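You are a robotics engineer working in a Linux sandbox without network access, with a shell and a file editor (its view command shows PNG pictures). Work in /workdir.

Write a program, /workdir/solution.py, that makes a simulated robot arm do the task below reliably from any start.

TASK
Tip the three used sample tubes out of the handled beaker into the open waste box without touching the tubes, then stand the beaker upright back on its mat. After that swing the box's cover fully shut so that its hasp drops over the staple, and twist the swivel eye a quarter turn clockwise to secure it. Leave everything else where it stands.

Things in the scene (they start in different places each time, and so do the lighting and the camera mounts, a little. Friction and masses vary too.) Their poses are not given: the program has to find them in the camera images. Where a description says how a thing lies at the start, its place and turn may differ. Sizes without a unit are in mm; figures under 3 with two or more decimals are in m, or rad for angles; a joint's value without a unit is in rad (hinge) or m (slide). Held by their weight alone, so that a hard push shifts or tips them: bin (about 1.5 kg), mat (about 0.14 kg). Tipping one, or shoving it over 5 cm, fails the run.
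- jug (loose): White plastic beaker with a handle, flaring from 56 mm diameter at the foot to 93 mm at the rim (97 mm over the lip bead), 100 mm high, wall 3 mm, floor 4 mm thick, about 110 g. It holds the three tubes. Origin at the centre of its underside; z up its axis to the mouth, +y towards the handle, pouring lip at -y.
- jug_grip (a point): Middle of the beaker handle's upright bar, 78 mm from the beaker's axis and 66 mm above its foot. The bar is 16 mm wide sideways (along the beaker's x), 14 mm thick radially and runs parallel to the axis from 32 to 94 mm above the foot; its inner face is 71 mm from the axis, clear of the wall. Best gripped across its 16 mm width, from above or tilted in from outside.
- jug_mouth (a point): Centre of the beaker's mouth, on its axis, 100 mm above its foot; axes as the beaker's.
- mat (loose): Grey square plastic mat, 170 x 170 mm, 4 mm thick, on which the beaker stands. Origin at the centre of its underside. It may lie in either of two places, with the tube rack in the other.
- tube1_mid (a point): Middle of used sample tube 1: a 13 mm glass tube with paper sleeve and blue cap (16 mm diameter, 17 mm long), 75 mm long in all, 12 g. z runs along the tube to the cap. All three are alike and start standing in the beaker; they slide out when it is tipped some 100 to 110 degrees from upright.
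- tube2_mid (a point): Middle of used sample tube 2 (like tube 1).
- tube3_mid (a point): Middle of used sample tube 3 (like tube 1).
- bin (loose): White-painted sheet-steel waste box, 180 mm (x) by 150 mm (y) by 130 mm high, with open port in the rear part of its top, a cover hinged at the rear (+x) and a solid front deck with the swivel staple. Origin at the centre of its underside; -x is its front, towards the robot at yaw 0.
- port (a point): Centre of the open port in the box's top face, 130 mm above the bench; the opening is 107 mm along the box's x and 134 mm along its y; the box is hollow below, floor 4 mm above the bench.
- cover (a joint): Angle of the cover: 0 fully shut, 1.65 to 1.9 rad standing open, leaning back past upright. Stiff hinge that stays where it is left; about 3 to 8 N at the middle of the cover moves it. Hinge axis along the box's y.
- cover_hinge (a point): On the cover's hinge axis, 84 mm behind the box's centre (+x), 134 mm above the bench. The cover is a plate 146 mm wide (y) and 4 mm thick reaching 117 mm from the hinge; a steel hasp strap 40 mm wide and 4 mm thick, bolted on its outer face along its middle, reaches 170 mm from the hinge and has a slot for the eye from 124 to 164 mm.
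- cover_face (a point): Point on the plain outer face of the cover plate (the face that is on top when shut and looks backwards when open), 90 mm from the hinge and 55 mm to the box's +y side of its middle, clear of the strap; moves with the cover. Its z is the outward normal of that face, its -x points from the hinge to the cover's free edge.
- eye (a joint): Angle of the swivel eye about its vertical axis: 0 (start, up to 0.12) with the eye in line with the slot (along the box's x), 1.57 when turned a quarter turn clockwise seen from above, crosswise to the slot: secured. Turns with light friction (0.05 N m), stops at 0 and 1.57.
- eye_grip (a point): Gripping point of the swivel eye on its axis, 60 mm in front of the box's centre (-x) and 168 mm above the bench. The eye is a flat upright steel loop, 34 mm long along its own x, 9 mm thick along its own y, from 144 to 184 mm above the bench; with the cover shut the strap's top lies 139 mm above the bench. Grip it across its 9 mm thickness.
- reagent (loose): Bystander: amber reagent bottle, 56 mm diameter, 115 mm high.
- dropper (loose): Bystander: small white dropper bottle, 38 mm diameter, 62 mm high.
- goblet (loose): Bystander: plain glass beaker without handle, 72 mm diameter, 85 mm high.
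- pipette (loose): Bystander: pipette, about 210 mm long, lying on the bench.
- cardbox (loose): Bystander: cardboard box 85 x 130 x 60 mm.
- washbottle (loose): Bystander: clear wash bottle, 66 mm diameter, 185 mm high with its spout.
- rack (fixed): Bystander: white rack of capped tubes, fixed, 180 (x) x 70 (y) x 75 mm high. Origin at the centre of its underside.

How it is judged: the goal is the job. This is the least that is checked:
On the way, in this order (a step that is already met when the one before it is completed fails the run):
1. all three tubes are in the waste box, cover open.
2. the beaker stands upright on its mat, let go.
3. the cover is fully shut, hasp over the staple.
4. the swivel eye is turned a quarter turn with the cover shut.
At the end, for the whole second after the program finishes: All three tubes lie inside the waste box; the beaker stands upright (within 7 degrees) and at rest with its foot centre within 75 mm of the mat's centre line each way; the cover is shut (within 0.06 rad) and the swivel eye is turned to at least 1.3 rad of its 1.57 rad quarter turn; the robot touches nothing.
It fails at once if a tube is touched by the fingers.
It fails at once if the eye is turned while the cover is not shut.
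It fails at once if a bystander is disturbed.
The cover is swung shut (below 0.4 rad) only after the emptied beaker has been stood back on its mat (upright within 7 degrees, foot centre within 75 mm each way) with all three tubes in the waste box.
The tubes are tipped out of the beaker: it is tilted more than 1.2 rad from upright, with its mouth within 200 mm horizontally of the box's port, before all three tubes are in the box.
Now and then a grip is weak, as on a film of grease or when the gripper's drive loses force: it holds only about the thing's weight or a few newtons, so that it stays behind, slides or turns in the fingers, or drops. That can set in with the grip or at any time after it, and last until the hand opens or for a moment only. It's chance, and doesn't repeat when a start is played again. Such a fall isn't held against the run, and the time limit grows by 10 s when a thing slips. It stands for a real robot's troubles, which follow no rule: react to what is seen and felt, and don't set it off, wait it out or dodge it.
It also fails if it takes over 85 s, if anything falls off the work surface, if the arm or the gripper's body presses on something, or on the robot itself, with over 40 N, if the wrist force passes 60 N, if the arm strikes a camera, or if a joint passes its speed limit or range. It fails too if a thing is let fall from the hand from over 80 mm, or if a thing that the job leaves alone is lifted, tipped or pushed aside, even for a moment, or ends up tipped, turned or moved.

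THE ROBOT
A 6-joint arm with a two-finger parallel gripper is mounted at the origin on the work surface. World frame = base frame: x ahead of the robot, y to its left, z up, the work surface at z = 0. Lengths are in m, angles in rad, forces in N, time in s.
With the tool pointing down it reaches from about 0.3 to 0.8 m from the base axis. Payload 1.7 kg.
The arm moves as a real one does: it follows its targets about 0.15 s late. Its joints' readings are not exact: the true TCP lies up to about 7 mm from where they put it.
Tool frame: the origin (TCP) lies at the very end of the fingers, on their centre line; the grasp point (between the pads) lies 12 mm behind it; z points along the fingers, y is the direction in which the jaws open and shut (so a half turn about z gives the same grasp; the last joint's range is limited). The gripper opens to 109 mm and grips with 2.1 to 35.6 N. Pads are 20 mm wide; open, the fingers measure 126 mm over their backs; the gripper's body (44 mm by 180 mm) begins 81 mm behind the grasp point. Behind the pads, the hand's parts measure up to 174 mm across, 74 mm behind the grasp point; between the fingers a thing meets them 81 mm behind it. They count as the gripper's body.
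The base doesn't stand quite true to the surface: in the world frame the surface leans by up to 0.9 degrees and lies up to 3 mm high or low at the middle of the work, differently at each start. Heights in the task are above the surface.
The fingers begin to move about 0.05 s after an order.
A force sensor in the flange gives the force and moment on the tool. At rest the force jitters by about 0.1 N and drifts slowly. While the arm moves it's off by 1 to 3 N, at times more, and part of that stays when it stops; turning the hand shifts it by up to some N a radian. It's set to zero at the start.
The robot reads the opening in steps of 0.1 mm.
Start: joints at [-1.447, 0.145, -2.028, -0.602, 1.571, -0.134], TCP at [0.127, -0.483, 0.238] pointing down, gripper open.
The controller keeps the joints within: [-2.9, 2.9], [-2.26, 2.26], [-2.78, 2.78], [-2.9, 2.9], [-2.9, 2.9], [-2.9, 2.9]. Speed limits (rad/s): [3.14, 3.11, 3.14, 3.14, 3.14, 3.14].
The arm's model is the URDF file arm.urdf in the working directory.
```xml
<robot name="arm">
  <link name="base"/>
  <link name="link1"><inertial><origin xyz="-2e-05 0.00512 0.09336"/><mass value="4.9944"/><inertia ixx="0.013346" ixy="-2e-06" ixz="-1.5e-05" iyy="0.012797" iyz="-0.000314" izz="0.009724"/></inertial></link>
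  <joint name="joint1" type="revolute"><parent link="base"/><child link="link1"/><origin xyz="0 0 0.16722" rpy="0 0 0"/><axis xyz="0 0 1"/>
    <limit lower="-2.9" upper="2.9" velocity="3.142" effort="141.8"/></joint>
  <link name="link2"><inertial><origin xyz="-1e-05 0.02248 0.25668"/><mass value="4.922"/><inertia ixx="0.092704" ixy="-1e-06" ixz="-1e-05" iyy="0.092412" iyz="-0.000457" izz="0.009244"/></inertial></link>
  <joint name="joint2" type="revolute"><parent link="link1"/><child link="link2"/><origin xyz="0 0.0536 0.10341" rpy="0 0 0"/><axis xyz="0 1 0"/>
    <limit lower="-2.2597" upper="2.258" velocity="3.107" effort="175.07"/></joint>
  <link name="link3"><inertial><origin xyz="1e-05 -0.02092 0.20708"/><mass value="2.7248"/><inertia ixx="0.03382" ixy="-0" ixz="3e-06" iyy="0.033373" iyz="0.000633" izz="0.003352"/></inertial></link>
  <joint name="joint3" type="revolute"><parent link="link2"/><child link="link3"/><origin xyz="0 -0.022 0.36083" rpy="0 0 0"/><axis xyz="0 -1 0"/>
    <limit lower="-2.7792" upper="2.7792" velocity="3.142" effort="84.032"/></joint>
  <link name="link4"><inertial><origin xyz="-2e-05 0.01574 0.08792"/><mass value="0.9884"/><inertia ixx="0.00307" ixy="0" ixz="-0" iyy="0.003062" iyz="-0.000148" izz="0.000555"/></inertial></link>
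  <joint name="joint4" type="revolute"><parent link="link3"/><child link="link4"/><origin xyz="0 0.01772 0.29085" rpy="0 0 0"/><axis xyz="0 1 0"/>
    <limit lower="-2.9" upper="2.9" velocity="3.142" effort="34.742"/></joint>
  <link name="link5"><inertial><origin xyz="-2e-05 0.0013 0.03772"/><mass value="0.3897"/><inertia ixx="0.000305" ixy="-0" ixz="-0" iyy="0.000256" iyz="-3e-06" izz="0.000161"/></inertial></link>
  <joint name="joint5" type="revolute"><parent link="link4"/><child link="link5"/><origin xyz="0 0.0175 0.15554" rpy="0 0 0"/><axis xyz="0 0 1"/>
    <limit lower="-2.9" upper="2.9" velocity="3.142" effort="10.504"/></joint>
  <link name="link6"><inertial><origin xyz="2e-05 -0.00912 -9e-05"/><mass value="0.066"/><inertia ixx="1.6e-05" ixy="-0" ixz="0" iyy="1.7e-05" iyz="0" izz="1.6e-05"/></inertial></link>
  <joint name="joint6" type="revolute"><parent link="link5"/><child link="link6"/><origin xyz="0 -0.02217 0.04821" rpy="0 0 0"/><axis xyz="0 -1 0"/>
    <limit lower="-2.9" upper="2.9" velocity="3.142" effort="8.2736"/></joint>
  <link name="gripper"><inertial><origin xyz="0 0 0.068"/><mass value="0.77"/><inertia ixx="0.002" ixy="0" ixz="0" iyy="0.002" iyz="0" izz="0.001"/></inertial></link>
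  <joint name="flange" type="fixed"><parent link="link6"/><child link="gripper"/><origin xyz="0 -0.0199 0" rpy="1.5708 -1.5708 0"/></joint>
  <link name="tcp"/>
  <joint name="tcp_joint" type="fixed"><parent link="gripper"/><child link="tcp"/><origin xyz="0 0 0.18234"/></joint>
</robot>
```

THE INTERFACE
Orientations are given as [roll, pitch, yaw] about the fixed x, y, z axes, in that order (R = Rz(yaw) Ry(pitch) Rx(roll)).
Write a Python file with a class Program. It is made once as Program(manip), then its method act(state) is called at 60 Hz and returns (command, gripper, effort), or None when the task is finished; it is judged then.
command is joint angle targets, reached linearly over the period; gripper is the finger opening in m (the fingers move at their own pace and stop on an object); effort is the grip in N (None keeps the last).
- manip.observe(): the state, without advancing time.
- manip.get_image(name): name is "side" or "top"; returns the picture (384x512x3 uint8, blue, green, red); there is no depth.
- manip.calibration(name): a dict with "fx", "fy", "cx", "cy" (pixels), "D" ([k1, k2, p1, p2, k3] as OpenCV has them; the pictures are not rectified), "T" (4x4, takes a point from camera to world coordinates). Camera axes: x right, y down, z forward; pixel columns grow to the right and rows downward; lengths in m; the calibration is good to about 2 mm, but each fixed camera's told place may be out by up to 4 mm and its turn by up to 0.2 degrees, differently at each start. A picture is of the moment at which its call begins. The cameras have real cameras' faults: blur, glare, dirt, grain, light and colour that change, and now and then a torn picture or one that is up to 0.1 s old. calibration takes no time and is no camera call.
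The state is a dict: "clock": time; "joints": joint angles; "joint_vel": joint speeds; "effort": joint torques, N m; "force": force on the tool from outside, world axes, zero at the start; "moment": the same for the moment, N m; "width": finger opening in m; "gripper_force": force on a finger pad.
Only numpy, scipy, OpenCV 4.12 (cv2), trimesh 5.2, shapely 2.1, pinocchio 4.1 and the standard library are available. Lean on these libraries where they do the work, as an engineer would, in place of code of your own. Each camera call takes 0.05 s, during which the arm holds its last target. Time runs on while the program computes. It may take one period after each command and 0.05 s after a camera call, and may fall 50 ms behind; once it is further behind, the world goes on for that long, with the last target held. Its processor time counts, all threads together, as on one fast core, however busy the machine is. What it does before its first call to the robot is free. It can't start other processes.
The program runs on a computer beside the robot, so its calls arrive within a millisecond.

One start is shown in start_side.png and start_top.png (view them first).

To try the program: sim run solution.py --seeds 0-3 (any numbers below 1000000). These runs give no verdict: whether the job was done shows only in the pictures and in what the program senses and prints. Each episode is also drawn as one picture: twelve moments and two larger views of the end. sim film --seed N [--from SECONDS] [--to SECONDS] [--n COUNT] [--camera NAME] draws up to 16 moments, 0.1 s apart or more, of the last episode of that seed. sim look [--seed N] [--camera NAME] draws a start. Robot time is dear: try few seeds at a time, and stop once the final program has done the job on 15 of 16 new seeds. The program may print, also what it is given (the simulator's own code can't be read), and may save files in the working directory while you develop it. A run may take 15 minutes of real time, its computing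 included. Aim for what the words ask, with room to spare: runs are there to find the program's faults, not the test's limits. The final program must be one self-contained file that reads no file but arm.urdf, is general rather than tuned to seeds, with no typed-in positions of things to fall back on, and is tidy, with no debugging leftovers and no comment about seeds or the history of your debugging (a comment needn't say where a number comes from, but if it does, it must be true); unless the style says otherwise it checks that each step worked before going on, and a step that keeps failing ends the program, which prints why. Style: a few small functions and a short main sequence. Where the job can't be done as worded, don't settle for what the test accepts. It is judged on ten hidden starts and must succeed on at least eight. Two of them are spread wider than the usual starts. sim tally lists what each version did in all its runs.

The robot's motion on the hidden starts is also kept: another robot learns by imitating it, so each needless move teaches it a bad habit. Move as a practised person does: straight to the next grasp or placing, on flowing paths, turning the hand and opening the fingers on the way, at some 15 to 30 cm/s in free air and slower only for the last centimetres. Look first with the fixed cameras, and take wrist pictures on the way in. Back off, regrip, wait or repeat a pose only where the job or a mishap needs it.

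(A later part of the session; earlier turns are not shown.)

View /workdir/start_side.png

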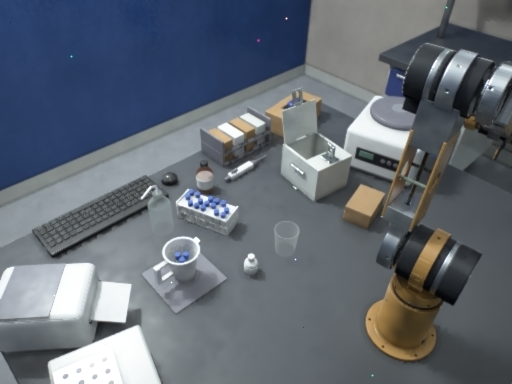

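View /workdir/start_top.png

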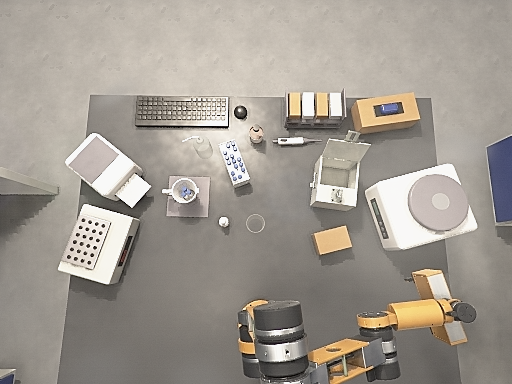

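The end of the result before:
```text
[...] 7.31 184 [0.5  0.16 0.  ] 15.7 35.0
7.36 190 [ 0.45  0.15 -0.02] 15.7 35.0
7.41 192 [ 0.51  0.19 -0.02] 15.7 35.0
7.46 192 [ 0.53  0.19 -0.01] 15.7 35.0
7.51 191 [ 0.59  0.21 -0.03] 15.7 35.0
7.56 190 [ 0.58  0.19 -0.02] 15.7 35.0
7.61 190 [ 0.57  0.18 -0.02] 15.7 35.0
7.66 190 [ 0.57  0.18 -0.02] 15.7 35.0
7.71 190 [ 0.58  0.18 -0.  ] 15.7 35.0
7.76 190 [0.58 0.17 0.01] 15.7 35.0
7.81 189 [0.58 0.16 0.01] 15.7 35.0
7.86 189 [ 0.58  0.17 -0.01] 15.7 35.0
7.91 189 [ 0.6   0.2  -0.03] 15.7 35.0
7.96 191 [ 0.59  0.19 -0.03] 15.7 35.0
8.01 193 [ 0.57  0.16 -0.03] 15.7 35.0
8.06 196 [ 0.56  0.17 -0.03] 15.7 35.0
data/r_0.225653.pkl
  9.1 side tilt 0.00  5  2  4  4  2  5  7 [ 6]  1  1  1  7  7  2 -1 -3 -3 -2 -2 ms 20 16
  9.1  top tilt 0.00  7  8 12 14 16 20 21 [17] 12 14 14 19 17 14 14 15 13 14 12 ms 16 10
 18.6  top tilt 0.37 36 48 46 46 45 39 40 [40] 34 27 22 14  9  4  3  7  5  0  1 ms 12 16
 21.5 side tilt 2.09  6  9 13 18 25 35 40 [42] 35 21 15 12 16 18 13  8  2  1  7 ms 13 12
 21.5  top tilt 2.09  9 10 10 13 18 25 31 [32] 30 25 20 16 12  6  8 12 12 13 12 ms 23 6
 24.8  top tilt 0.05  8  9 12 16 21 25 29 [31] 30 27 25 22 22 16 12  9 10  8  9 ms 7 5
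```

```bash
cd /workdir; mv data/0.261159.pkl data/s21.pkl; mv data/0.209718.pkl data/s27.pkl; python3 - <<'E'
import sys; sys.path.insert(0,'dev')
from off import *
import an
ims=[]
for i in (21,27,15,10):
    p=Program(M(pickle.load(open(f'data/s{i}.pkl','rb')))); p.survey(); G,P=plan_pour(p.home,p.box,p.bottle)
    b=apply(p.home@G,HAND); print(i,p.home[:3,3],pin.log3(p.home[:3,:3]),p.box[:3,3],pin.log3(p.box[:3,:3]),p.bottle,'lean',np.arccos(-G[2,2]),'low',1000*b[np.argsort(b[:,2])[:7]][[0,3,6]], 'bottle in hand frame',1000*apply(inv(p.home@G),p.bottle+[[0,0,.14],[0,0,.185]]))
    for n in CAMERAS: ims.append(an.crop(p.first[n],p.bottle+.1*Z if i in(21,15) else (.6,.53,.06),45 if i in (21,15) else 80,450))
cv2.imwrite('pics/z.png',np.vstack([np.hstack(ims[:4]),np.hstack(ims[4:])]))
import glob
for f in glob.glob('data/r_*'):
    d=pickle.load(open(f,'rb')); L=[l[1] for l in d['log'] if l[0][:4]=='pour']; th=np.array([np.arccos((fk(s['joints'])@inv(d['grip']))[2,2]) for s in L]); m=np.array([s['moment'] for s in L]); r=(norm(np.diff(m,2,axis=0),axis=1)>.15)&(th[1:-1]>1.6)&(np.arange(len(th)-2)<th.argmax())
    print(th[1:-1][r][[0,-1]] if r.any() else None,end='')
E
```

View /workdir/pics/z.png

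```text
21 [0.59 0.07 0.  ] [ 0.  -0.  -0.1] [ 0.55 -0.29  0.  ] [ 0.   -0.   -0.16] [0.59 0.48 0.  ] lean 0.7000000000000002 low [[693.32 200.92 120.2 ]
 [603.77 209.89 120.2 ]
 [514.21 218.87 120.2 ]] bottle in hand frame [[-213.98   37.64 -277.59]
 [-184.99   37.64 -312.01]]
27 [0.54 0.36 0.  ] [0.   0.   0.38] [ 0.53 -0.23 -0.  ] [ 0.   -0.   -0.07] [0.6  0.48 0.  ] lean 0.9000000000000002 low [[569.46 536.31 106.94]
 [485.99 502.65 106.94]
 [402.52 468.99 106.94]] bottle in hand frame [[ 43.46 -97.26 -60.69]
 [ 78.71 -97.26 -88.67]]
15 [ 0.6 -0.   0. ] [0.   0.   0.11] [ 0.44 -0.18 -0.  ] [ 0.   -0.   -0.19] [0.7  0.22 0.  ] lean 0.5000000000000003 low [[679.15 139.11 133.12]
 [589.66 129.52 133.12]
 [500.17 119.94 133.12]] bottle in hand frame [[ -88.4  -117.46 -134.11]
 [ -66.83 -117.46 -173.6 ]]
10 [0.54 0.36 0.  ] [ 0.   -0.   -0.04] [ 0.46 -0.13 -0.  ] [ 0.   -0.   -0.14] [0.69 0.25 0.  ] lean 0.6000000000000003 low [[633.06 499.1  126.53]
 [543.14 502.98 126.53]
 [453.23 506.87 126.53]] bottle in hand frame [[ 189.76 -158.68   38.56]
 [ 215.17 -158.68    1.42]]
[2.04 2.07][1.96 2.02][2.   2.08][1.95 2.08][2.   2.03][1.6 1.9][1.96 2.02][2.03 2.06][1.93 2.  ][2.   2.09][1.94 2.09][1.97 2.06][1.91 2.08][2.04 2.08][1.97 2.09][1.96 2.08][2.04 2.09][1.98 2.06][1.9  2.09][2.01 2.08][2.03 2.08]
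```

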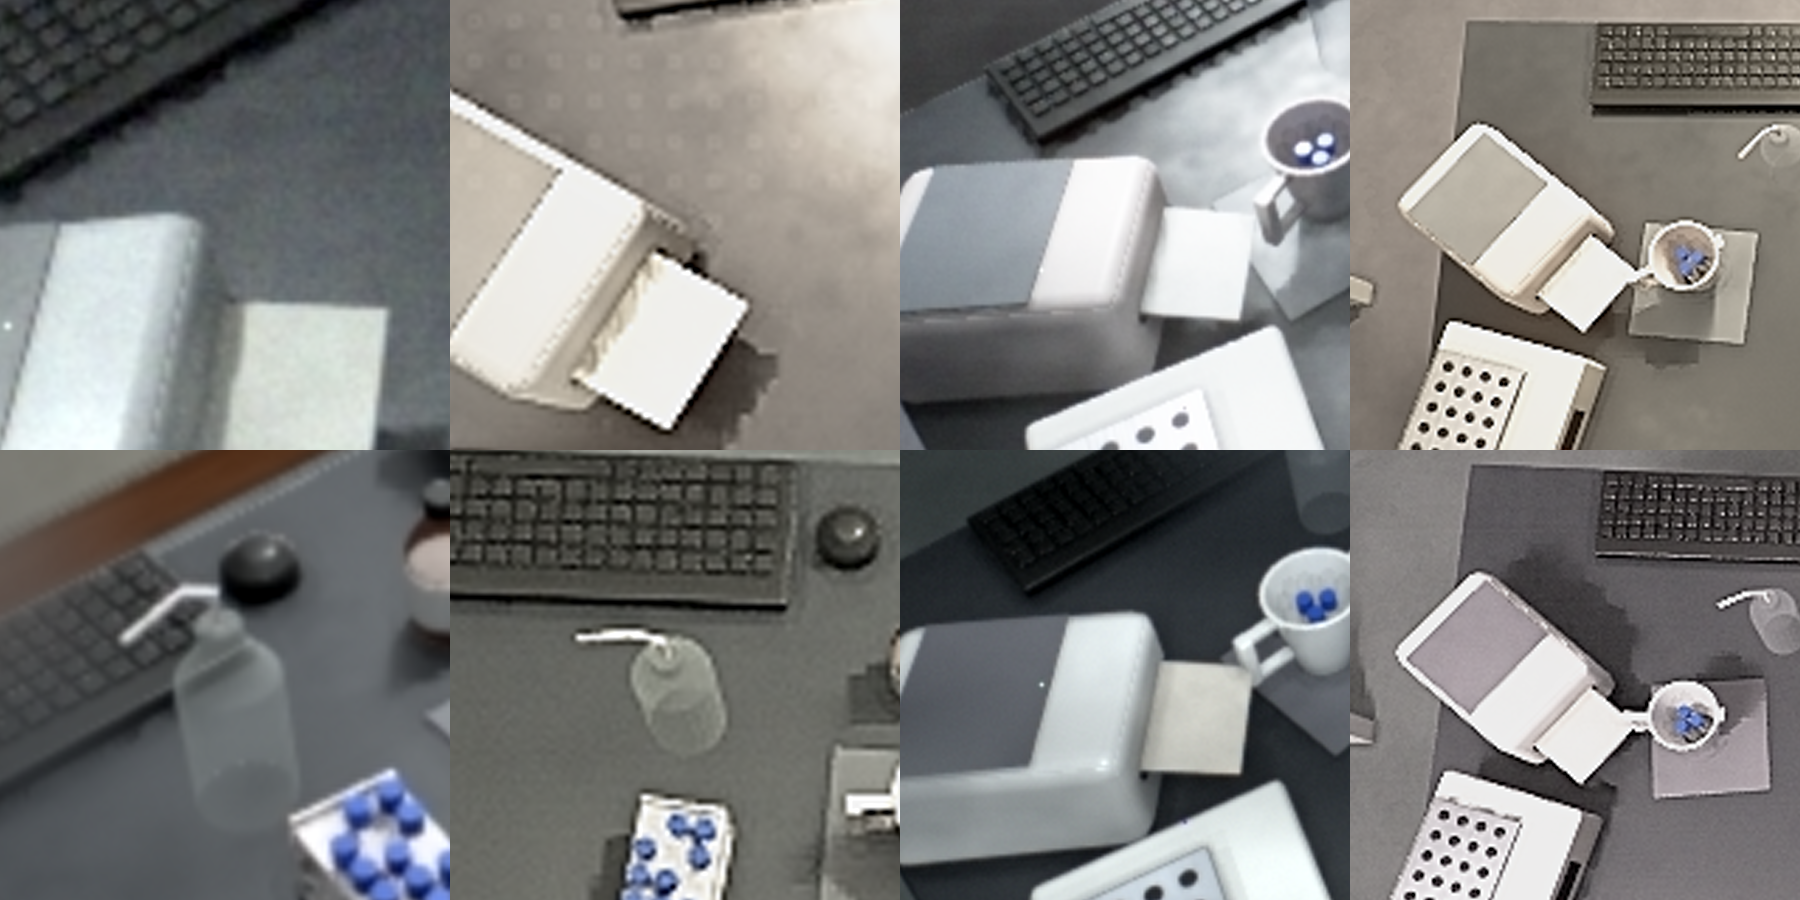

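```bash
cd /workdir; python3 - <<'E'
import pickle
for i,t in {20:'0.232809',22:'0.225653',23:'0.228220',24:'0.222951',25:'0.235206',26:'0.253660'}.items():
    d=pickle.load(open(f'data/r_{t}.pkl','rb')); o={}
    for n in ('side','top'): o[n+'_cal']=d['cal'][n]; o[n]=[p[3] for p in d['pics'][:4] if p[1]==n]
    pickle.dump(o,open(f'data/s{i}.pkl','wb'))
E
cat > dev/wb.py <<'E'
import sys; sys.path.insert(0,'dev')
from off import *
import an
SP=line((0.008,0,.181),(.022,0,.183),(.06,0,.165),step=.007)[:,0]
def ridge(v):
    g=cv2.GaussianBlur(cv2.cvtColor(v.image,cv2.COLOR_BGR2GRAY),None,.7)
    return cv2.dilate(cv2.morphologyEx(g,cv2.MORPH_TOPHAT,np.ones((5,5))),np.ones((4,4)))/np.percentile(g[::4,::4],98)
ims=[]
for i in range(28):
    m=M(pickle.load(open(f'data/s{i}.pkl','rb'))); V=[View(m,n,2) for n in CAMERAS]; jug=find_jug(V); R=[ridge(v) for v in V]
    spots=bench(.007); spots=spots[(norm(spots-jug[:3,3],axis=1)>.1)&(spots[:,1]>0)]
    out=[]
    for T in peaks(V,V[0].outline(bottle_edges,jug),spots,[0],.7,40):
        P=T@pose(turn=np.outer(np.arange(0,6.28,.2),Z))
        sp=np.sqrt(np.prod([np.sort(cv2.remap(r,*v.project(SP,P),1),1)[:,:5].mean(1) for v,r in zip(V,R)],0))
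        out.append((sp.max(),sum(v.match(v.outline(bottle_edges,T),T,.7) for v in V),*T[:2,3],len(out),sp.argmax()*.2))
    out=np.array(sorted(out,key=lambda o:-(4*o[0]+o[1]))); print(i,out[0],out[1])
E
python3 dev/wb.py
```

```text
0 [0.24 0.46 0.71 0.25 3.   3.  ] [ 0.3   0.    0.66  0.26 32.    6.  ]
1 [0.22 0.93 0.73 0.27 0.   2.4 ] [ 0.13  0.13  0.67  0.29 26.    6.2 ]
2 [ 0.3   0.59  0.73  0.26 11.    2.6 ] [0.34 0.27 0.46 0.07 8.   6.  ]
3 [0.32 0.39 0.7  0.26 4.   2.6 ] [ 0.24  0.2   0.68  0.27 33.    2.8 ]
4 [0.3  0.52 0.74 0.25 3.   2.2 ] [0.22 0.36 0.53 0.04 6.   5.8 ]
5 [0.47 0.87 0.7  0.3  0.   1.8 ] [ 0.38  0.17  0.68  0.31 11.    1.4 ]
6 [0.23 0.91 0.73 0.28 0.   2.6 ] [ 0.17  0.12  0.68  0.3  28.    6.  ]
7 [ 0.14  0.18  0.54  0.1  21.    5.6 ] [0.11 0.28 0.75 0.01 8.   1.4 ]
8 [0.28 0.85 0.69 0.27 0.   3.  ] [ 0.19  0.13  0.64  0.29 21.    5.6 ]
9 [0.31 0.51 0.68 0.24 1.   1.8 ] [0.18 0.23 0.66 0.25 6.   1.4 ]
10 [0.29 0.74 0.69 0.25 1.   2.  ] [ 0.22  0.27  0.67  0.26 14.    1.6 ]
11 [0.1  0.86 0.67 0.22 2.   2.6 ] [ 0.13  0.15  0.61  0.26 21.    5.6 ]
12 [0.46 0.7  0.74 0.2  0.   1.6 ] [ 0.35  0.21  0.72  0.21 17.    1.2 ]
13 [0.4  0.66 0.7  0.24 0.   1.6 ] [0.3  0.25 0.68 0.26 6.   0.8 ]
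14 [ 0.31  0.45  0.71  0.3  18.    2.6 ] [ 0.17  0.18  0.52  0.05 26.    5.4 ]
15 [0.37 0.62 0.7  0.22 2.   1.6 ] [ 0.19  0.1   0.67  0.24 39.    0.8 ]
16 [0.33 0.51 0.73 0.24 0.   2.4 ] [ 0.2   0.03  0.71  0.26 21.    5.6 ]
17 [0.25 0.72 0.71 0.24 0.   2.6 ] [0.14 0.3  0.73 0.22 6.   2.6 ]
18 [0.31 0.93 0.73 0.26 1.   1.8 ] [0.02 0.69 0.36 0.05 0.   5.  ]
19 [0.33 0.64 0.75 0.22 0.   2.8 ] [ 0.29  0.29  0.73  0.24 19.    3.  ]
20 [0.32 0.93 0.73 0.28 1.   2.4 ] [ 0.26 -0.07  0.7   0.31 21.    5.4 ]
21 [0.13 0.3  0.3  0.24 0.   6.2 ] [0.11 0.37 0.36 0.21 4.   6.2 ]
22 [ 0.15  0.46  0.73  0.27 12.    2.2 ] [0.06 0.34 0.32 0.34 2.   6.  ]
23 [0.29 0.38 0.73 0.2  3.   2.2 ] [ 0.2   0.17  0.66  0.24 19.    6.2 ]
24 [0.32 0.52 0.74 0.19 0.   2.  ] [0.33 0.26 0.71 0.21 5.   1.2 ]
25 [ 0.33  0.31  0.71  0.24 38.    1.6 ] [ 0.22  0.24  0.59  0.06 10.    5.  ]
26 [0.2  0.97 0.73 0.4  0.   2.8 ] [ 0.2   0.23  0.66  0.42 24.    6.  ]
27 [ 0.24  0.26  0.7   0.23 28.    2.4 ] [ 0.18  0.12  0.64  0.26 33.    0.  ]
```

```bash
cd /workdir; PYTHONPATH=dev python3 - <<'E'
from ed import *
rep("SPOUT = line((0.012, 0, 0.181), (0.055, 0, 0.168))","SPOUT = np.array([(0.01, 0, 0.181), (0.021, 0, 0.183), (0.032, 0, 0.178), (0.043, 0, 0.173), (0.054, 0, 0.168)])")
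cut("    def score(T):\n        spouts","def cover_angle",'''    spots = bench(0.007)
    spots = spots[(abs(norm(spots - jug[:3, 3], axis=1) - 0.25) < 0.15) & (spots[:, 0] > jug[0, 3] - 0.05)]
    spouts = pose(spots) @ pose(turn=np.outer(np.arange(0, 6.28, 0.3), Z))[:, None]
    spout = np.max([np.sqrt(views[0].streak(SPOUT, T) * views[1].streak(SPOUT, T)) for T in spouts], axis=0)
    likely = spout.argsort()[-100:]
    body = [sum(v.match(v.outline(bottle_edges, T), T, 0.7) for v in views) for T in pose(spots[likely])]
    return spots[likely[np.argmax(4 * spout[likely] + body)]], np.max(4 * spout[likely] + body)


''')
rep('''    def match(self''','''    @functools.cached_property
    def streaks(self):
        thin = cv2.morphologyEx(self.grey, cv2.MORPH_TOPHAT, np.ones((5, 5)))
        return cv2.dilate(thin, np.ones((3, 3))) / np.percentile(self.grey[::4, ::4], 98)

    def streak(self, points, poses):
        """For each pose, how clearly the points lie on a thin bright line."""
        return np.sort(cv2.remap(self.streaks, *self.project(points, poses), cv2.INTER_LINEAR))[:, :3].mean(1)

    def match(self''')
rep("        grey = cv2.Gauss","        self.grey = grey = cv2.Gauss"); rep("import itertools","import functools\nimport itertools")
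save()
E
python3 - <<'E'
import sys; sys.path.insert(0,'dev')
from off import *
for i in range(28):
    m=M(pickle.load(open(f'data/s{i}.pkl','rb'))); V=[View(m,n,2) for n in CAMERAS]; jug=find_jug(V); t=time.process_time(); b=find_bottle(V,jug); print(i,jug[:2,3],b[0][:2],round(b[1],2),round(time.process_time()-t,2))
E
```

```text
0 [0.35  0.298] [0.712 0.242] 1.77 0.3
1 [0.409 0.361] [0.726 0.27 ] 1.61 0.24
2 [0.591 0.336] [0.726 0.263] 1.64 0.18
3 [0.4   0.352] [0.691 0.263] 1.61 0.27
4 [0.598 0.34 ] [0.74  0.256] 2.22 0.22
5 [0.65  0.046] [0.698 0.305] 2.54 0.25
6 [0.554 0.171] [0.726 0.277] 1.79 0.39
7 [0.453 0.268] [0.677 0.277] 1.2 0.23
8 [0.592 0.123] [0.691 0.27 ] 1.81 0.21
9 [0.518 0.181] [0.684 0.235] 1.62 0.23
10 [0.537 0.365] [0.691 0.249] 1.75 0.19
11 [ 0.586 -0.029] [0.67  0.221] 1.15 0.23
12 [0.59  0.225] [0.74 0.2 ] 2.28 0.22
13 [0.458 0.289] [0.698 0.249] 2.3 0.23
14 [ 0.57  -0.033] [0.705 0.298] 1.54 0.21
15 [ 0.604 -0.002] [0.691 0.221] 1.98 0.27
16 [0.499 0.303] [0.726 0.242] 1.76 0.21
17 [0.654 0.045] [0.712 0.235] 1.49 0.22
18 [0.575 0.057] [0.719 0.256] 2.09 0.22
19 [0.622 0.077] [0.74  0.221] 1.8 0.23
20 [ 0.571 -0.08 ] [0.726 0.277] 2.3 0.2
21 [0.59  0.068] [ 0.768 -0.08 ] 0.58 0.27
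22 [0.561 0.166] [0.733 0.27 ] 1.02 0.26
23 [0.542 0.223] [0.726 0.207] 1.37 0.2
24 [0.507 0.28 ] [0.733 0.2  ] 2.01 0.23
25 [0.458 0.222] [0.705 0.235] 1.51 0.28
26 [0.597 0.163] [0.719 0.403] 1.65 0.25
27 [0.542 0.363] [0.705 0.228] 1.04 0.23
```

```bash
cd /workdir; python3 - <<'E'
import sys; sys.path.insert(0,'dev')
from off import *
import an
ims=[]
for i in (21,22):
    m=M(pickle.load(open(f'data/s{i}.pkl','rb'))); V=[View(m,n,2) for n in CAMERAS]; ims+=[an.crop(v,(.69,.22,.1),50,450) for v in V]
cv2.imwrite('pics/z.png',np.hstack(ims))
E
```

View /workdir/pics/z.png

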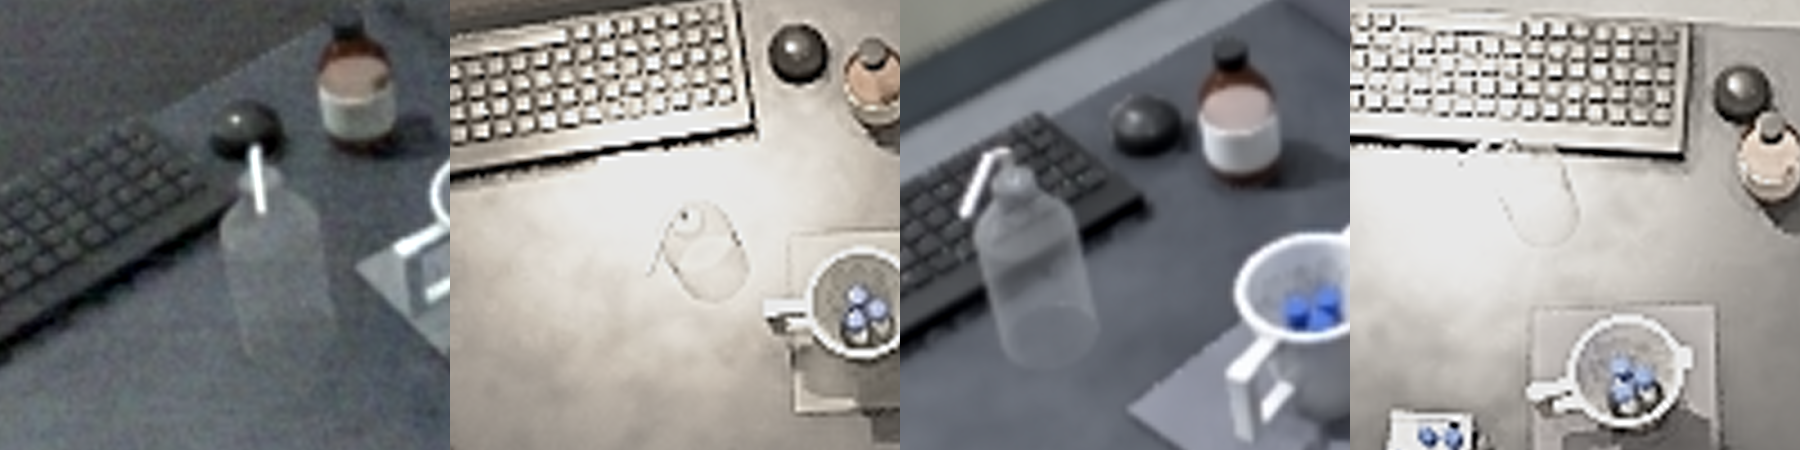

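```bash
cd /workdir; PYTHONPATH=dev python3 - <<'E'
from ed import *
cut("    spouts = pose(spots)","def cover_angle",'''    poses = pose(spots) @ pose(turn=np.outer(np.arange(0, 6.28, 0.3), Z))[:, None]
    spout = np.sqrt([(views[0].streak(SPOUT, T) + 0.03) * (views[1].streak(SPOUT, T) + 0.03) for T in poses])
    likely = [(spout[:, i].argmax(), i) for i in spout.max(0).argsort()[-80:]]
    return poses[max(likely, key=lambda k: 4 * spout[k] + sum(v.match(v.outline(bottle_edges, poses[k]), poses[k], 0.7) for v in views))]


''')
rep('"""Where the wash bottle stands: the one bystander tall enough to meet the hand or the lifted beaker."""','"""The wash bottle, the one bystander tall enough to meet the hand or the lifted beaker. Its white spout shows best."""')
rep("HOLD = np.array([0, 0.076, 0.072])","HOLD = np.array([0, 0.075, 0.074])")
cut("HAND = grid(","\n\n\ndef fk",'''HAND = np.vstack([grid((-0.022, 0, 0.022), np.linspace(-0.09, 0.09, 13), np.linspace(-0.18, -0.093, 7)),      # its body
                  grid((-0.03, 0.03), (-0.03, 0, 0.03), (-0.2, -0.225, -0.25))])                               # the wrist
PICK_JOINTS = np.array([0.5, 0.8, -1.5, -0.6, 1.1, 0.3])        # first guesses for the inverse kinematics
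POUR_JOINTS = np.array([-0.8, 0.6, -1.2, 0.9, 2.4, -1.2])
COVER_JOINTS = np.array([-0.5, 0.6, -1.2, -0.3, 1.6, -0.4])
GRIPS = list(itertools.product((0, 0.15, 0.3, 0.4, 0.5, 0.6, 0.7, 0.8, 0.9), (np.pi / 2, -np.pi / 2)))''')
rep("np.array([-0.5, 0.6, -1.2, -0.3, 1.6, -0.4])) < 0.1","COVER_JOINTS) < 0.2")
cut("def strain(","def joint_path",'''def strain(T, q):
    """Cost of reaching T: high near the joints' limits, infinite out of reach or too low over the lab's things."""
    q = ik(T, q)
    x, y, z = apply(T, HAND).T
    # The instruments along the bench's sides and the bottles at its back are taller than what stands in the middle.
    floor = np.maximum(np.interp(y, (-0.47, -0.4, -0.38, 0.44, 0.46), (0.225, 0.195, 0.1, 0.1, 0.136)), 0.128 * (x > 0.7))
    if abs(fk(q) - T).max() > 1e-3 or DATA.oMi[4].translation[2] < 0.15 or np.any(z < floor):
        return np.inf
    return 0.07 / -q[2] + 0.02 / (min((HIGHEST - q).min(), (q - LOWEST).min()) + 0.01)


''')
cut("def plan_pour","def around",'''def handle_grip(lean, flip):
    """The hand's pose on the handle in the beaker's frame, leaning outwards, with the jaws one way round or the other."""
    return pose(HOLD, -lean * X) @ DOWN @ pose(0.012 * Z, flip * Z)


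def pick_cost(jug, bottle, lean, flip):
    grasp = jug @ handle_grip(lean, flip)
    hand = apply(inv(bottle) @ grasp, HAND)
    columns = [((0, 0, 0.13), 0.033), ((0, 0, 0.18), 0.016), *((p, 0.006) for p in SPOUT)]
    room = min(np.maximum(norm(hand[:, :2] - top[:2], axis=1) - radius, hand[:, 2] - top[2]).min() for top, radius in columns)
    return strain(grasp, PICK_JOINTS + flip * np.eye(6)[5]) + (0.01 / room if room > 0.012 else np.inf)


def best_pour(box, lean, flip):
    """Cost and legs of the easiest pour with that grip. Pouring askew and rolling the handle towards the robot add reach."""
    best, q = (np.inf, None), POUR_JOINTS + flip * np.eye(6)[5]
    for heading, roll in ((0, 0), (0.15, 0), (0, 0.25), (-0.15, 0.25), (-0.15, 0.5), (-0.3, 0.25), (-0.3, 0.5), (-0.3, 0.75)):
        legs = pour_legs(box, heading, roll)
        cost = 0.3 * lean + 0.2 * roll + 0.5 * abs(heading) + strain(legs[-1][0] @ handle_grip(lean, flip), q)
        best = min(best, (cost, legs), key=lambda option: option[0])
    return best


def plan(jug, bottle, pours):
    """The cost and the choice of the best grip that suits both the pick and the pour."""
    return min(((pours[g][0] + pick_cost(jug, bottle, *g), g) for g in GRIPS if pours[g][1]), default=(np.inf, None))


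def plan_turn(jug, bottle, pours):
    """A steep grip, and the pose on the mat to which it can turn the beaker so that a pouring grip fits."""
    steep = sorted((pick_cost(jug, bottle, *g) - 0.1 * g[1], g) for g in GRIPS)[:3]
    options = []
    for shift, yaw in itertools.product(((0, 0, 0), (-0.025, -0.025, 0)), (-0.7, -0.35, 0, 0.35, 0.7, 1)):
        turned = pose(shift) @ jug @ pose(turn=yaw * Z)
        later = plan(turned, bottle, pours)[0] + 0.2 * abs(yaw) + 5 * norm(shift)
        options += [(cost + pick_cost(turned, bottle, *g) + later, handle_grip(*g), turned) for cost, g in steep]
    cost, grip, turned = min(options, key=lambda option: option[0])
    if cost == np.inf:
        raise Failure("the arm cannot both take the handle and reach the pour without hitting something")
    return grip, turned


''')
rep("share = (bottle - A[:3, 3])[:2] @ way","share = (bottle - A)[:2, 3] @ way");rep("(via[:3, 3] - bottle) * (1, 1, 0)","(via - bottle)[:3, 3] * (1, 1, 0)")
cut("    def empty_beaker","    def take_handle",'''    def empty_beaker(self):
        jug, full = self.start, True
        pours = {g: best_pour(self.box, *g) for g in GRIPS}
        for attempt in range(TRIES + 1):
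            cost, choice = plan(jug, self.bottle, pours)
            if norm((jug - self.start)[:2, 3]) < 0.04 and jug[2, 2] > 0.99:
                self.home = jug
            if cost == np.inf:
                self.grip, self.home = plan_turn(self.home, self.bottle, pours)
                route = [(raised(self.home, 0.02), 0.1)]
            else:
                self.grip, pour, above = handle_grip(*choice), pours[choice][1], raised(self.home, 0.135)
                route = [(above, FAST)] + ([(T, FAST) for T in around(above, pour[0][0], self.bottle)] + pour if full else [])
            route, grasp, slipped = [(T @ self.grip, speed) for T, speed in route], jug @ self.grip, False
            yield from self.take_handle(grasp, attempt == 0)
            try:
                yield from self.carry_out_and_back(route)
            except Slip as why:
                print("Slip:", why)
                slipped = True
                yield from self.stand_slipped_beaker([T for T, _ in route[1:]], grasp)
            yield from self.jaws(0.05, 35)
            jug, full = yield from self.inspect_beaker(slipped)
            if not full and jug[2, 2] > 0.99 and norm((jug - self.start)[:2, 3]) < 0.05:
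                return
        raise Failure("the beaker could not be emptied and stood back on its mat")

''')
rep("        legs = [(raised(grasp, 0.025), 0.2), (grasp, 0.08)]\n        if norm((grasp - self.hand)[:2, 3]) > 0.02:","        legs = [(grasp, 0.08)]\n        if self.hand[2, 3] > grasp[2, 3] + 0.03:\n            legs.insert(0, (raised(grasp, 0.025), 0.2))\n        if norm((grasp - self.hand)[:2, 3]) > 0.025:")
cut("    def pour_and_return","    def carry(",'''    def carry_out_and_back(self, route):
        """Lift the beaker to the route's start above the mat, pour along the rest of it, if any, and set it down."""
        start, place = fk(self.q), self.home @ self.grip
        out = [(raised(start, 0.015), 0.05), (raised(start, (route[0][0] - place)[2, 3]), 0.2), *route]
        back = [(T, 0.24) for T, _ in route[::-1]] + [(raised(place, 0.015), 0.18), (place, 0.04)]
        if len(route) == 1:
            yield from self.carry(out + back, lambda jug: False)
        else:
            yield from self.carry(out, lambda jug: jug[2, 2] < np.cos(0.36) and jug[2, 3] > 0.1)
            yield from self.hold(0.3)
            if self.pitch():
                raise Slip("the beaker turned in the fingers during the pour")
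            yield from self.carry(back, lambda jug: norm((jug - self.home)[:3, 3]) < 0.13)
        yield from self.hold(0.1)

''')
rep("for T in route[1:] if T[:3, 2]","for T in route if T[:3, 2]"); rep("(route[0], 0.14), blend=1","(raised(place, 0.12), 0.14), blend=1")
rep("self.home, self.box = find_jug(views), find_box(views)\n            if self.home is","self.start, self.box = find_jug(views), find_box(views)\n            if self.start is")
rep("find_bottle(views, self.home)","find_bottle(views, self.start)")
rep('jug_edges, self.home)[0])','jug_edges, self.start)[0])'); rep('cap_blue(self.first["top"], self.home)','cap_blue(self.first["top"], self.start)')
save()
E
sed -i 's/pour_and_return/carry_out_and_back/' dev/wrap.py; sed -i "s/'pour_','stand'/'pour_','carry','stand'/" dev/pp.py
cat > dev/cov.py <<'E'
import sys; sys.path.insert(0,'dev')
from off import *
from collections import Counter
def go(jug,box,bot):
    t=time.process_time(); pours={g:best_pour(box,*g) for g in GRIPS}; c,g=plan(jug,bot,pours)
    if c<np.inf: return g[0],round(c,2),round(g[1]),round(time.process_time()-t,2)
    try: G,T=plan_turn(jug,bot,pours); return 'turn',np.arccos(-G[2,2]).round(2),(T-jug)[0,3].round(3),pin.log3(T[:3,:3]@jug[:3,:3].T)[2].round(2),plan(T,bot,pours),round(time.process_time()-t,2)
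    except Failure: return 'FAIL',[g[0] for g in GRIPS[::2] if pours[g][1]],[g[0] for g in GRIPS if pick_cost(jug,bot,*g)<9e9]
if len(sys.argv)>1:
  for i in range(28):
    p=Program(M(pickle.load(open(f'data/s{i}.pkl','rb')))); p.survey(); print(i,p.bottle[:2,3],*go(p.start,p.box,p.bottle))
rng=np.random.default_rng(0)
for e in (0,1):
  C=Counter()
  for i in range(120):
    j=rng.uniform((.35,.2),(.6+.03*e,.37+.02*e)) if i%2 else rng.uniform((.52,-.08),(.66+.03*e,.2)); w=rng.uniform(-.3-.15*e,.82+.15*e); b=rng.uniform((.39-.03*e,-.31-.03*e,-.2-.1*e),(.58+.03*e,-.11,.2+.1*e)); o=rng.uniform((.665,.195),(.745,.3))
    if np.abs(o-j).max()<.13: continue
    r=go(pose((*j,.004),w*Z),pose((*b[:2],0),b[2]*Z),pose((*o,0),rng.uniform(1.5,3)*Z)); C[r[0]]+=1
    if r[0]=='FAIL': print(j,round(w,2),b,o,r)
  print(C)
E
OMP_NUM_THREADS=1 python3 dev/cov.py 1
```

```text
0 [0.712 0.242] turn 0.5 -0.025 0.0 (np.float64(0.5469577352797335), (0.8, 1.5707963267948966)) 0.62
1 [0.726 0.27 ] 0.5 2.9 2 0.37
2 [0.726 0.263] turn 0.5 0.0 1.0 (np.float64(0.4825192118057102), (0.6, 1.5707963267948966)) 0.51
3 [0.691 0.263] FAIL [0.6, 0.7, 0.8, 0.9] [0, 0, 0.15, 0.15, 0.3, 0.3, 0.4, 0.4, 0.5, 0.5]
4 [0.74  0.256] 0.5 0.41 2 0.24
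5 [0.698 0.298] 0.6 0.79 2 0.28
6 [0.726 0.277] turn 0.0 0.0 0.7 (np.float64(0.5152705810373294), (0.8, 1.5707963267948966)) 0.44
7 [0.677 0.277] 0.9 0.52 2 0.33
8 [0.691 0.27 ] turn 0.0 0.0 1.0 (np.float64(0.6765176007378374), (0.7, 1.5707963267948966)) 0.42
9 [0.684 0.235] 0.9 0.62 2 0.32
10 [0.684 0.249] 0.5 0.47 2 0.3
11 [0.67  0.221] 0.7 0.69 2 0.26
12 [0.74 0.2 ] 0.7 0.51 2 0.24
13 [0.698 0.249] 0.7 0.65 2 0.31
14 [0.705 0.298] 0.9 0.67 2 0.3
15 [0.691 0.221] 0.6 0.8 2 0.35
16 [0.726 0.242] turn 0.5 0.0 0.7 (np.float64(0.4891858112504753), (0.7, 1.5707963267948966)) 0.37
17 [0.712 0.235] turn 0.0 -0.025 0.35 (np.float64(0.586803505672165), (0.7, 1.5707963267948966)) 0.39
18 [0.719 0.256] 0.9 0.58 2 0.28
19 [0.74  0.221] turn 0.0 0.0 0.7 (np.float64(0.5514282788504595), (0.7, 1.5707963267948966)) 0.38
20 [0.726 0.277] turn 0.0 0.0 -0.35 (np.float64(0.5691256118847392), (0.9, 1.5707963267948966)) 0.39
21 [ 0.761 -0.08 ] 0.9 0.58 2 0.31
22 [0.733 0.27 ] 0.8 0.59 2 0.34
23 [0.719 0.2  ] 0.8 0.52 2 0.29
24 [0.733 0.2  ] 0.7 0.67 2 0.31
25 [0.705 0.235] 0.9 0.53 2 0.31
26 [0.719 0.403] 0.7 0.64 2 0.26
27 [0.705 0.228] turn 0.4 -0.025 1.0 (np.float64(0.7246133774454613), (0.6, 1.5707963267948966)) 0.36
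[0.553 0.369] 0.09 [ 0.422 -0.232  0.101] [0.7   0.257] ('FAIL', [0.7, 0.8, 0.9], [0, 0, 0.15, 0.15, 0.3, 0.3, 0.4, 0.4, 0.5, 0.5])
[0.416 0.347] 0.0 [ 0.518 -0.196  0.051] [0.737 0.213] ('FAIL', [0.6, 0.7, 0.8, 0.9], [0, 0, 0.15, 0.15, 0.3, 0.3, 0.4, 0.4, 0.5, 0.5])
[0.468 0.352] 0.21 [ 0.533 -0.213  0.083] [0.69  0.288] ('FAIL', [0.6, 0.7, 0.8, 0.9], [0, 0, 0.15, 0.15, 0.3, 0.3, 0.4, 0.4, 0.5, 0.5])
[0.586 0.198] -0.28 [ 0.46  -0.243 -0.038] [0.735 0.241] ('FAIL', [0.7, 0.8, 0.9], [])
[0.578 0.341] 0.66 [ 0.41  -0.252  0.116] [0.687 0.203] ('FAIL', [0.7, 0.8, 0.9], [0, 0, 0.15, 0.15, 0.3, 0.3, 0.4, 0.4, 0.5, 0.5])
Counter({'turn': 19, 0.6: 16, 0.7: 16, 0.9: 15, 0.8: 14, 0.5: 10, 'FAIL': 5, 0.3: 3, 0.4: 1, 0.15: 1})
[0.538 0.335] -0.16 [ 0.592 -0.265  0.05 ] [0.673 0.3  ] ('FAIL', [0.7, 0.8, 0.9], [0, 0, 0.15, 0.15, 0.3, 0.3, 0.4, 0.4, 0.5, 0.5])
[0.571 0.383] -0.4 [ 0.563 -0.263  0.1  ] [0.737 0.221] ('FAIL', [0.7, 0.8, 0.9], [0, 0, 0.15, 0.15, 0.3, 0.3, 0.4, 0.4])
[0.565 0.372] 0.11 [ 0.591 -0.184  0.063] [0.701 0.241] ('FAIL', [0.6, 0.7, 0.8, 0.9], [0, 0, 0.15, 0.15, 0.3, 0.3, 0.4, 0.4, 0.5, 0.5])
[0.486 0.359] -0.22 [ 0.396 -0.286  0.216] [0.726 0.229] ('FAIL', [0.7, 0.8, 0.9], [0, 0, 0.15, 0.15, 0.3, 0.3, 0.4, 0.4, 0.5, 0.5])
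[0.481 0.342] 0.19 [ 0.518 -0.338  0.158] [0.742 0.284] ('FAIL', [0.9], [0, 0, 0.15, 0.15, 0.3, 0.3, 0.4, 0.4, 0.5, 0.5])
[0.526 0.38 ] 0.87 [ 0.465 -0.314 -0.048] [0.697 0.248] ('FAIL', [0.7, 0.8, 0.9], [0, 0, 0.15, 0.15, 0.3, 0.3, 0.4, 0.4, 0.5, 0.5])
[0.381 0.388] -0.42 [ 0.608 -0.272 -0.023] [0.709 0.225] ('FAIL', [0.7, 0.8, 0.9], [0, 0, 0.15, 0.15, 0.3, 0.3, 0.4, 0.4, 0.5, 0.5])
[0.388 0.325] -0.14 [ 0.555 -0.323 -0.281] [0.695 0.286] ('FAIL', [0.7, 0.8, 0.9], [0, 0, 0.15, 0.15, 0.3, 0.3, 0.4, 0.4, 0.5, 0.5])
Counter({'turn': 25, 0.6: 15, 0.9: 14, 0.8: 13, 0.5: 12, 0.7: 8, 'FAIL': 8, 0.15: 6, 0.4: 1})
```

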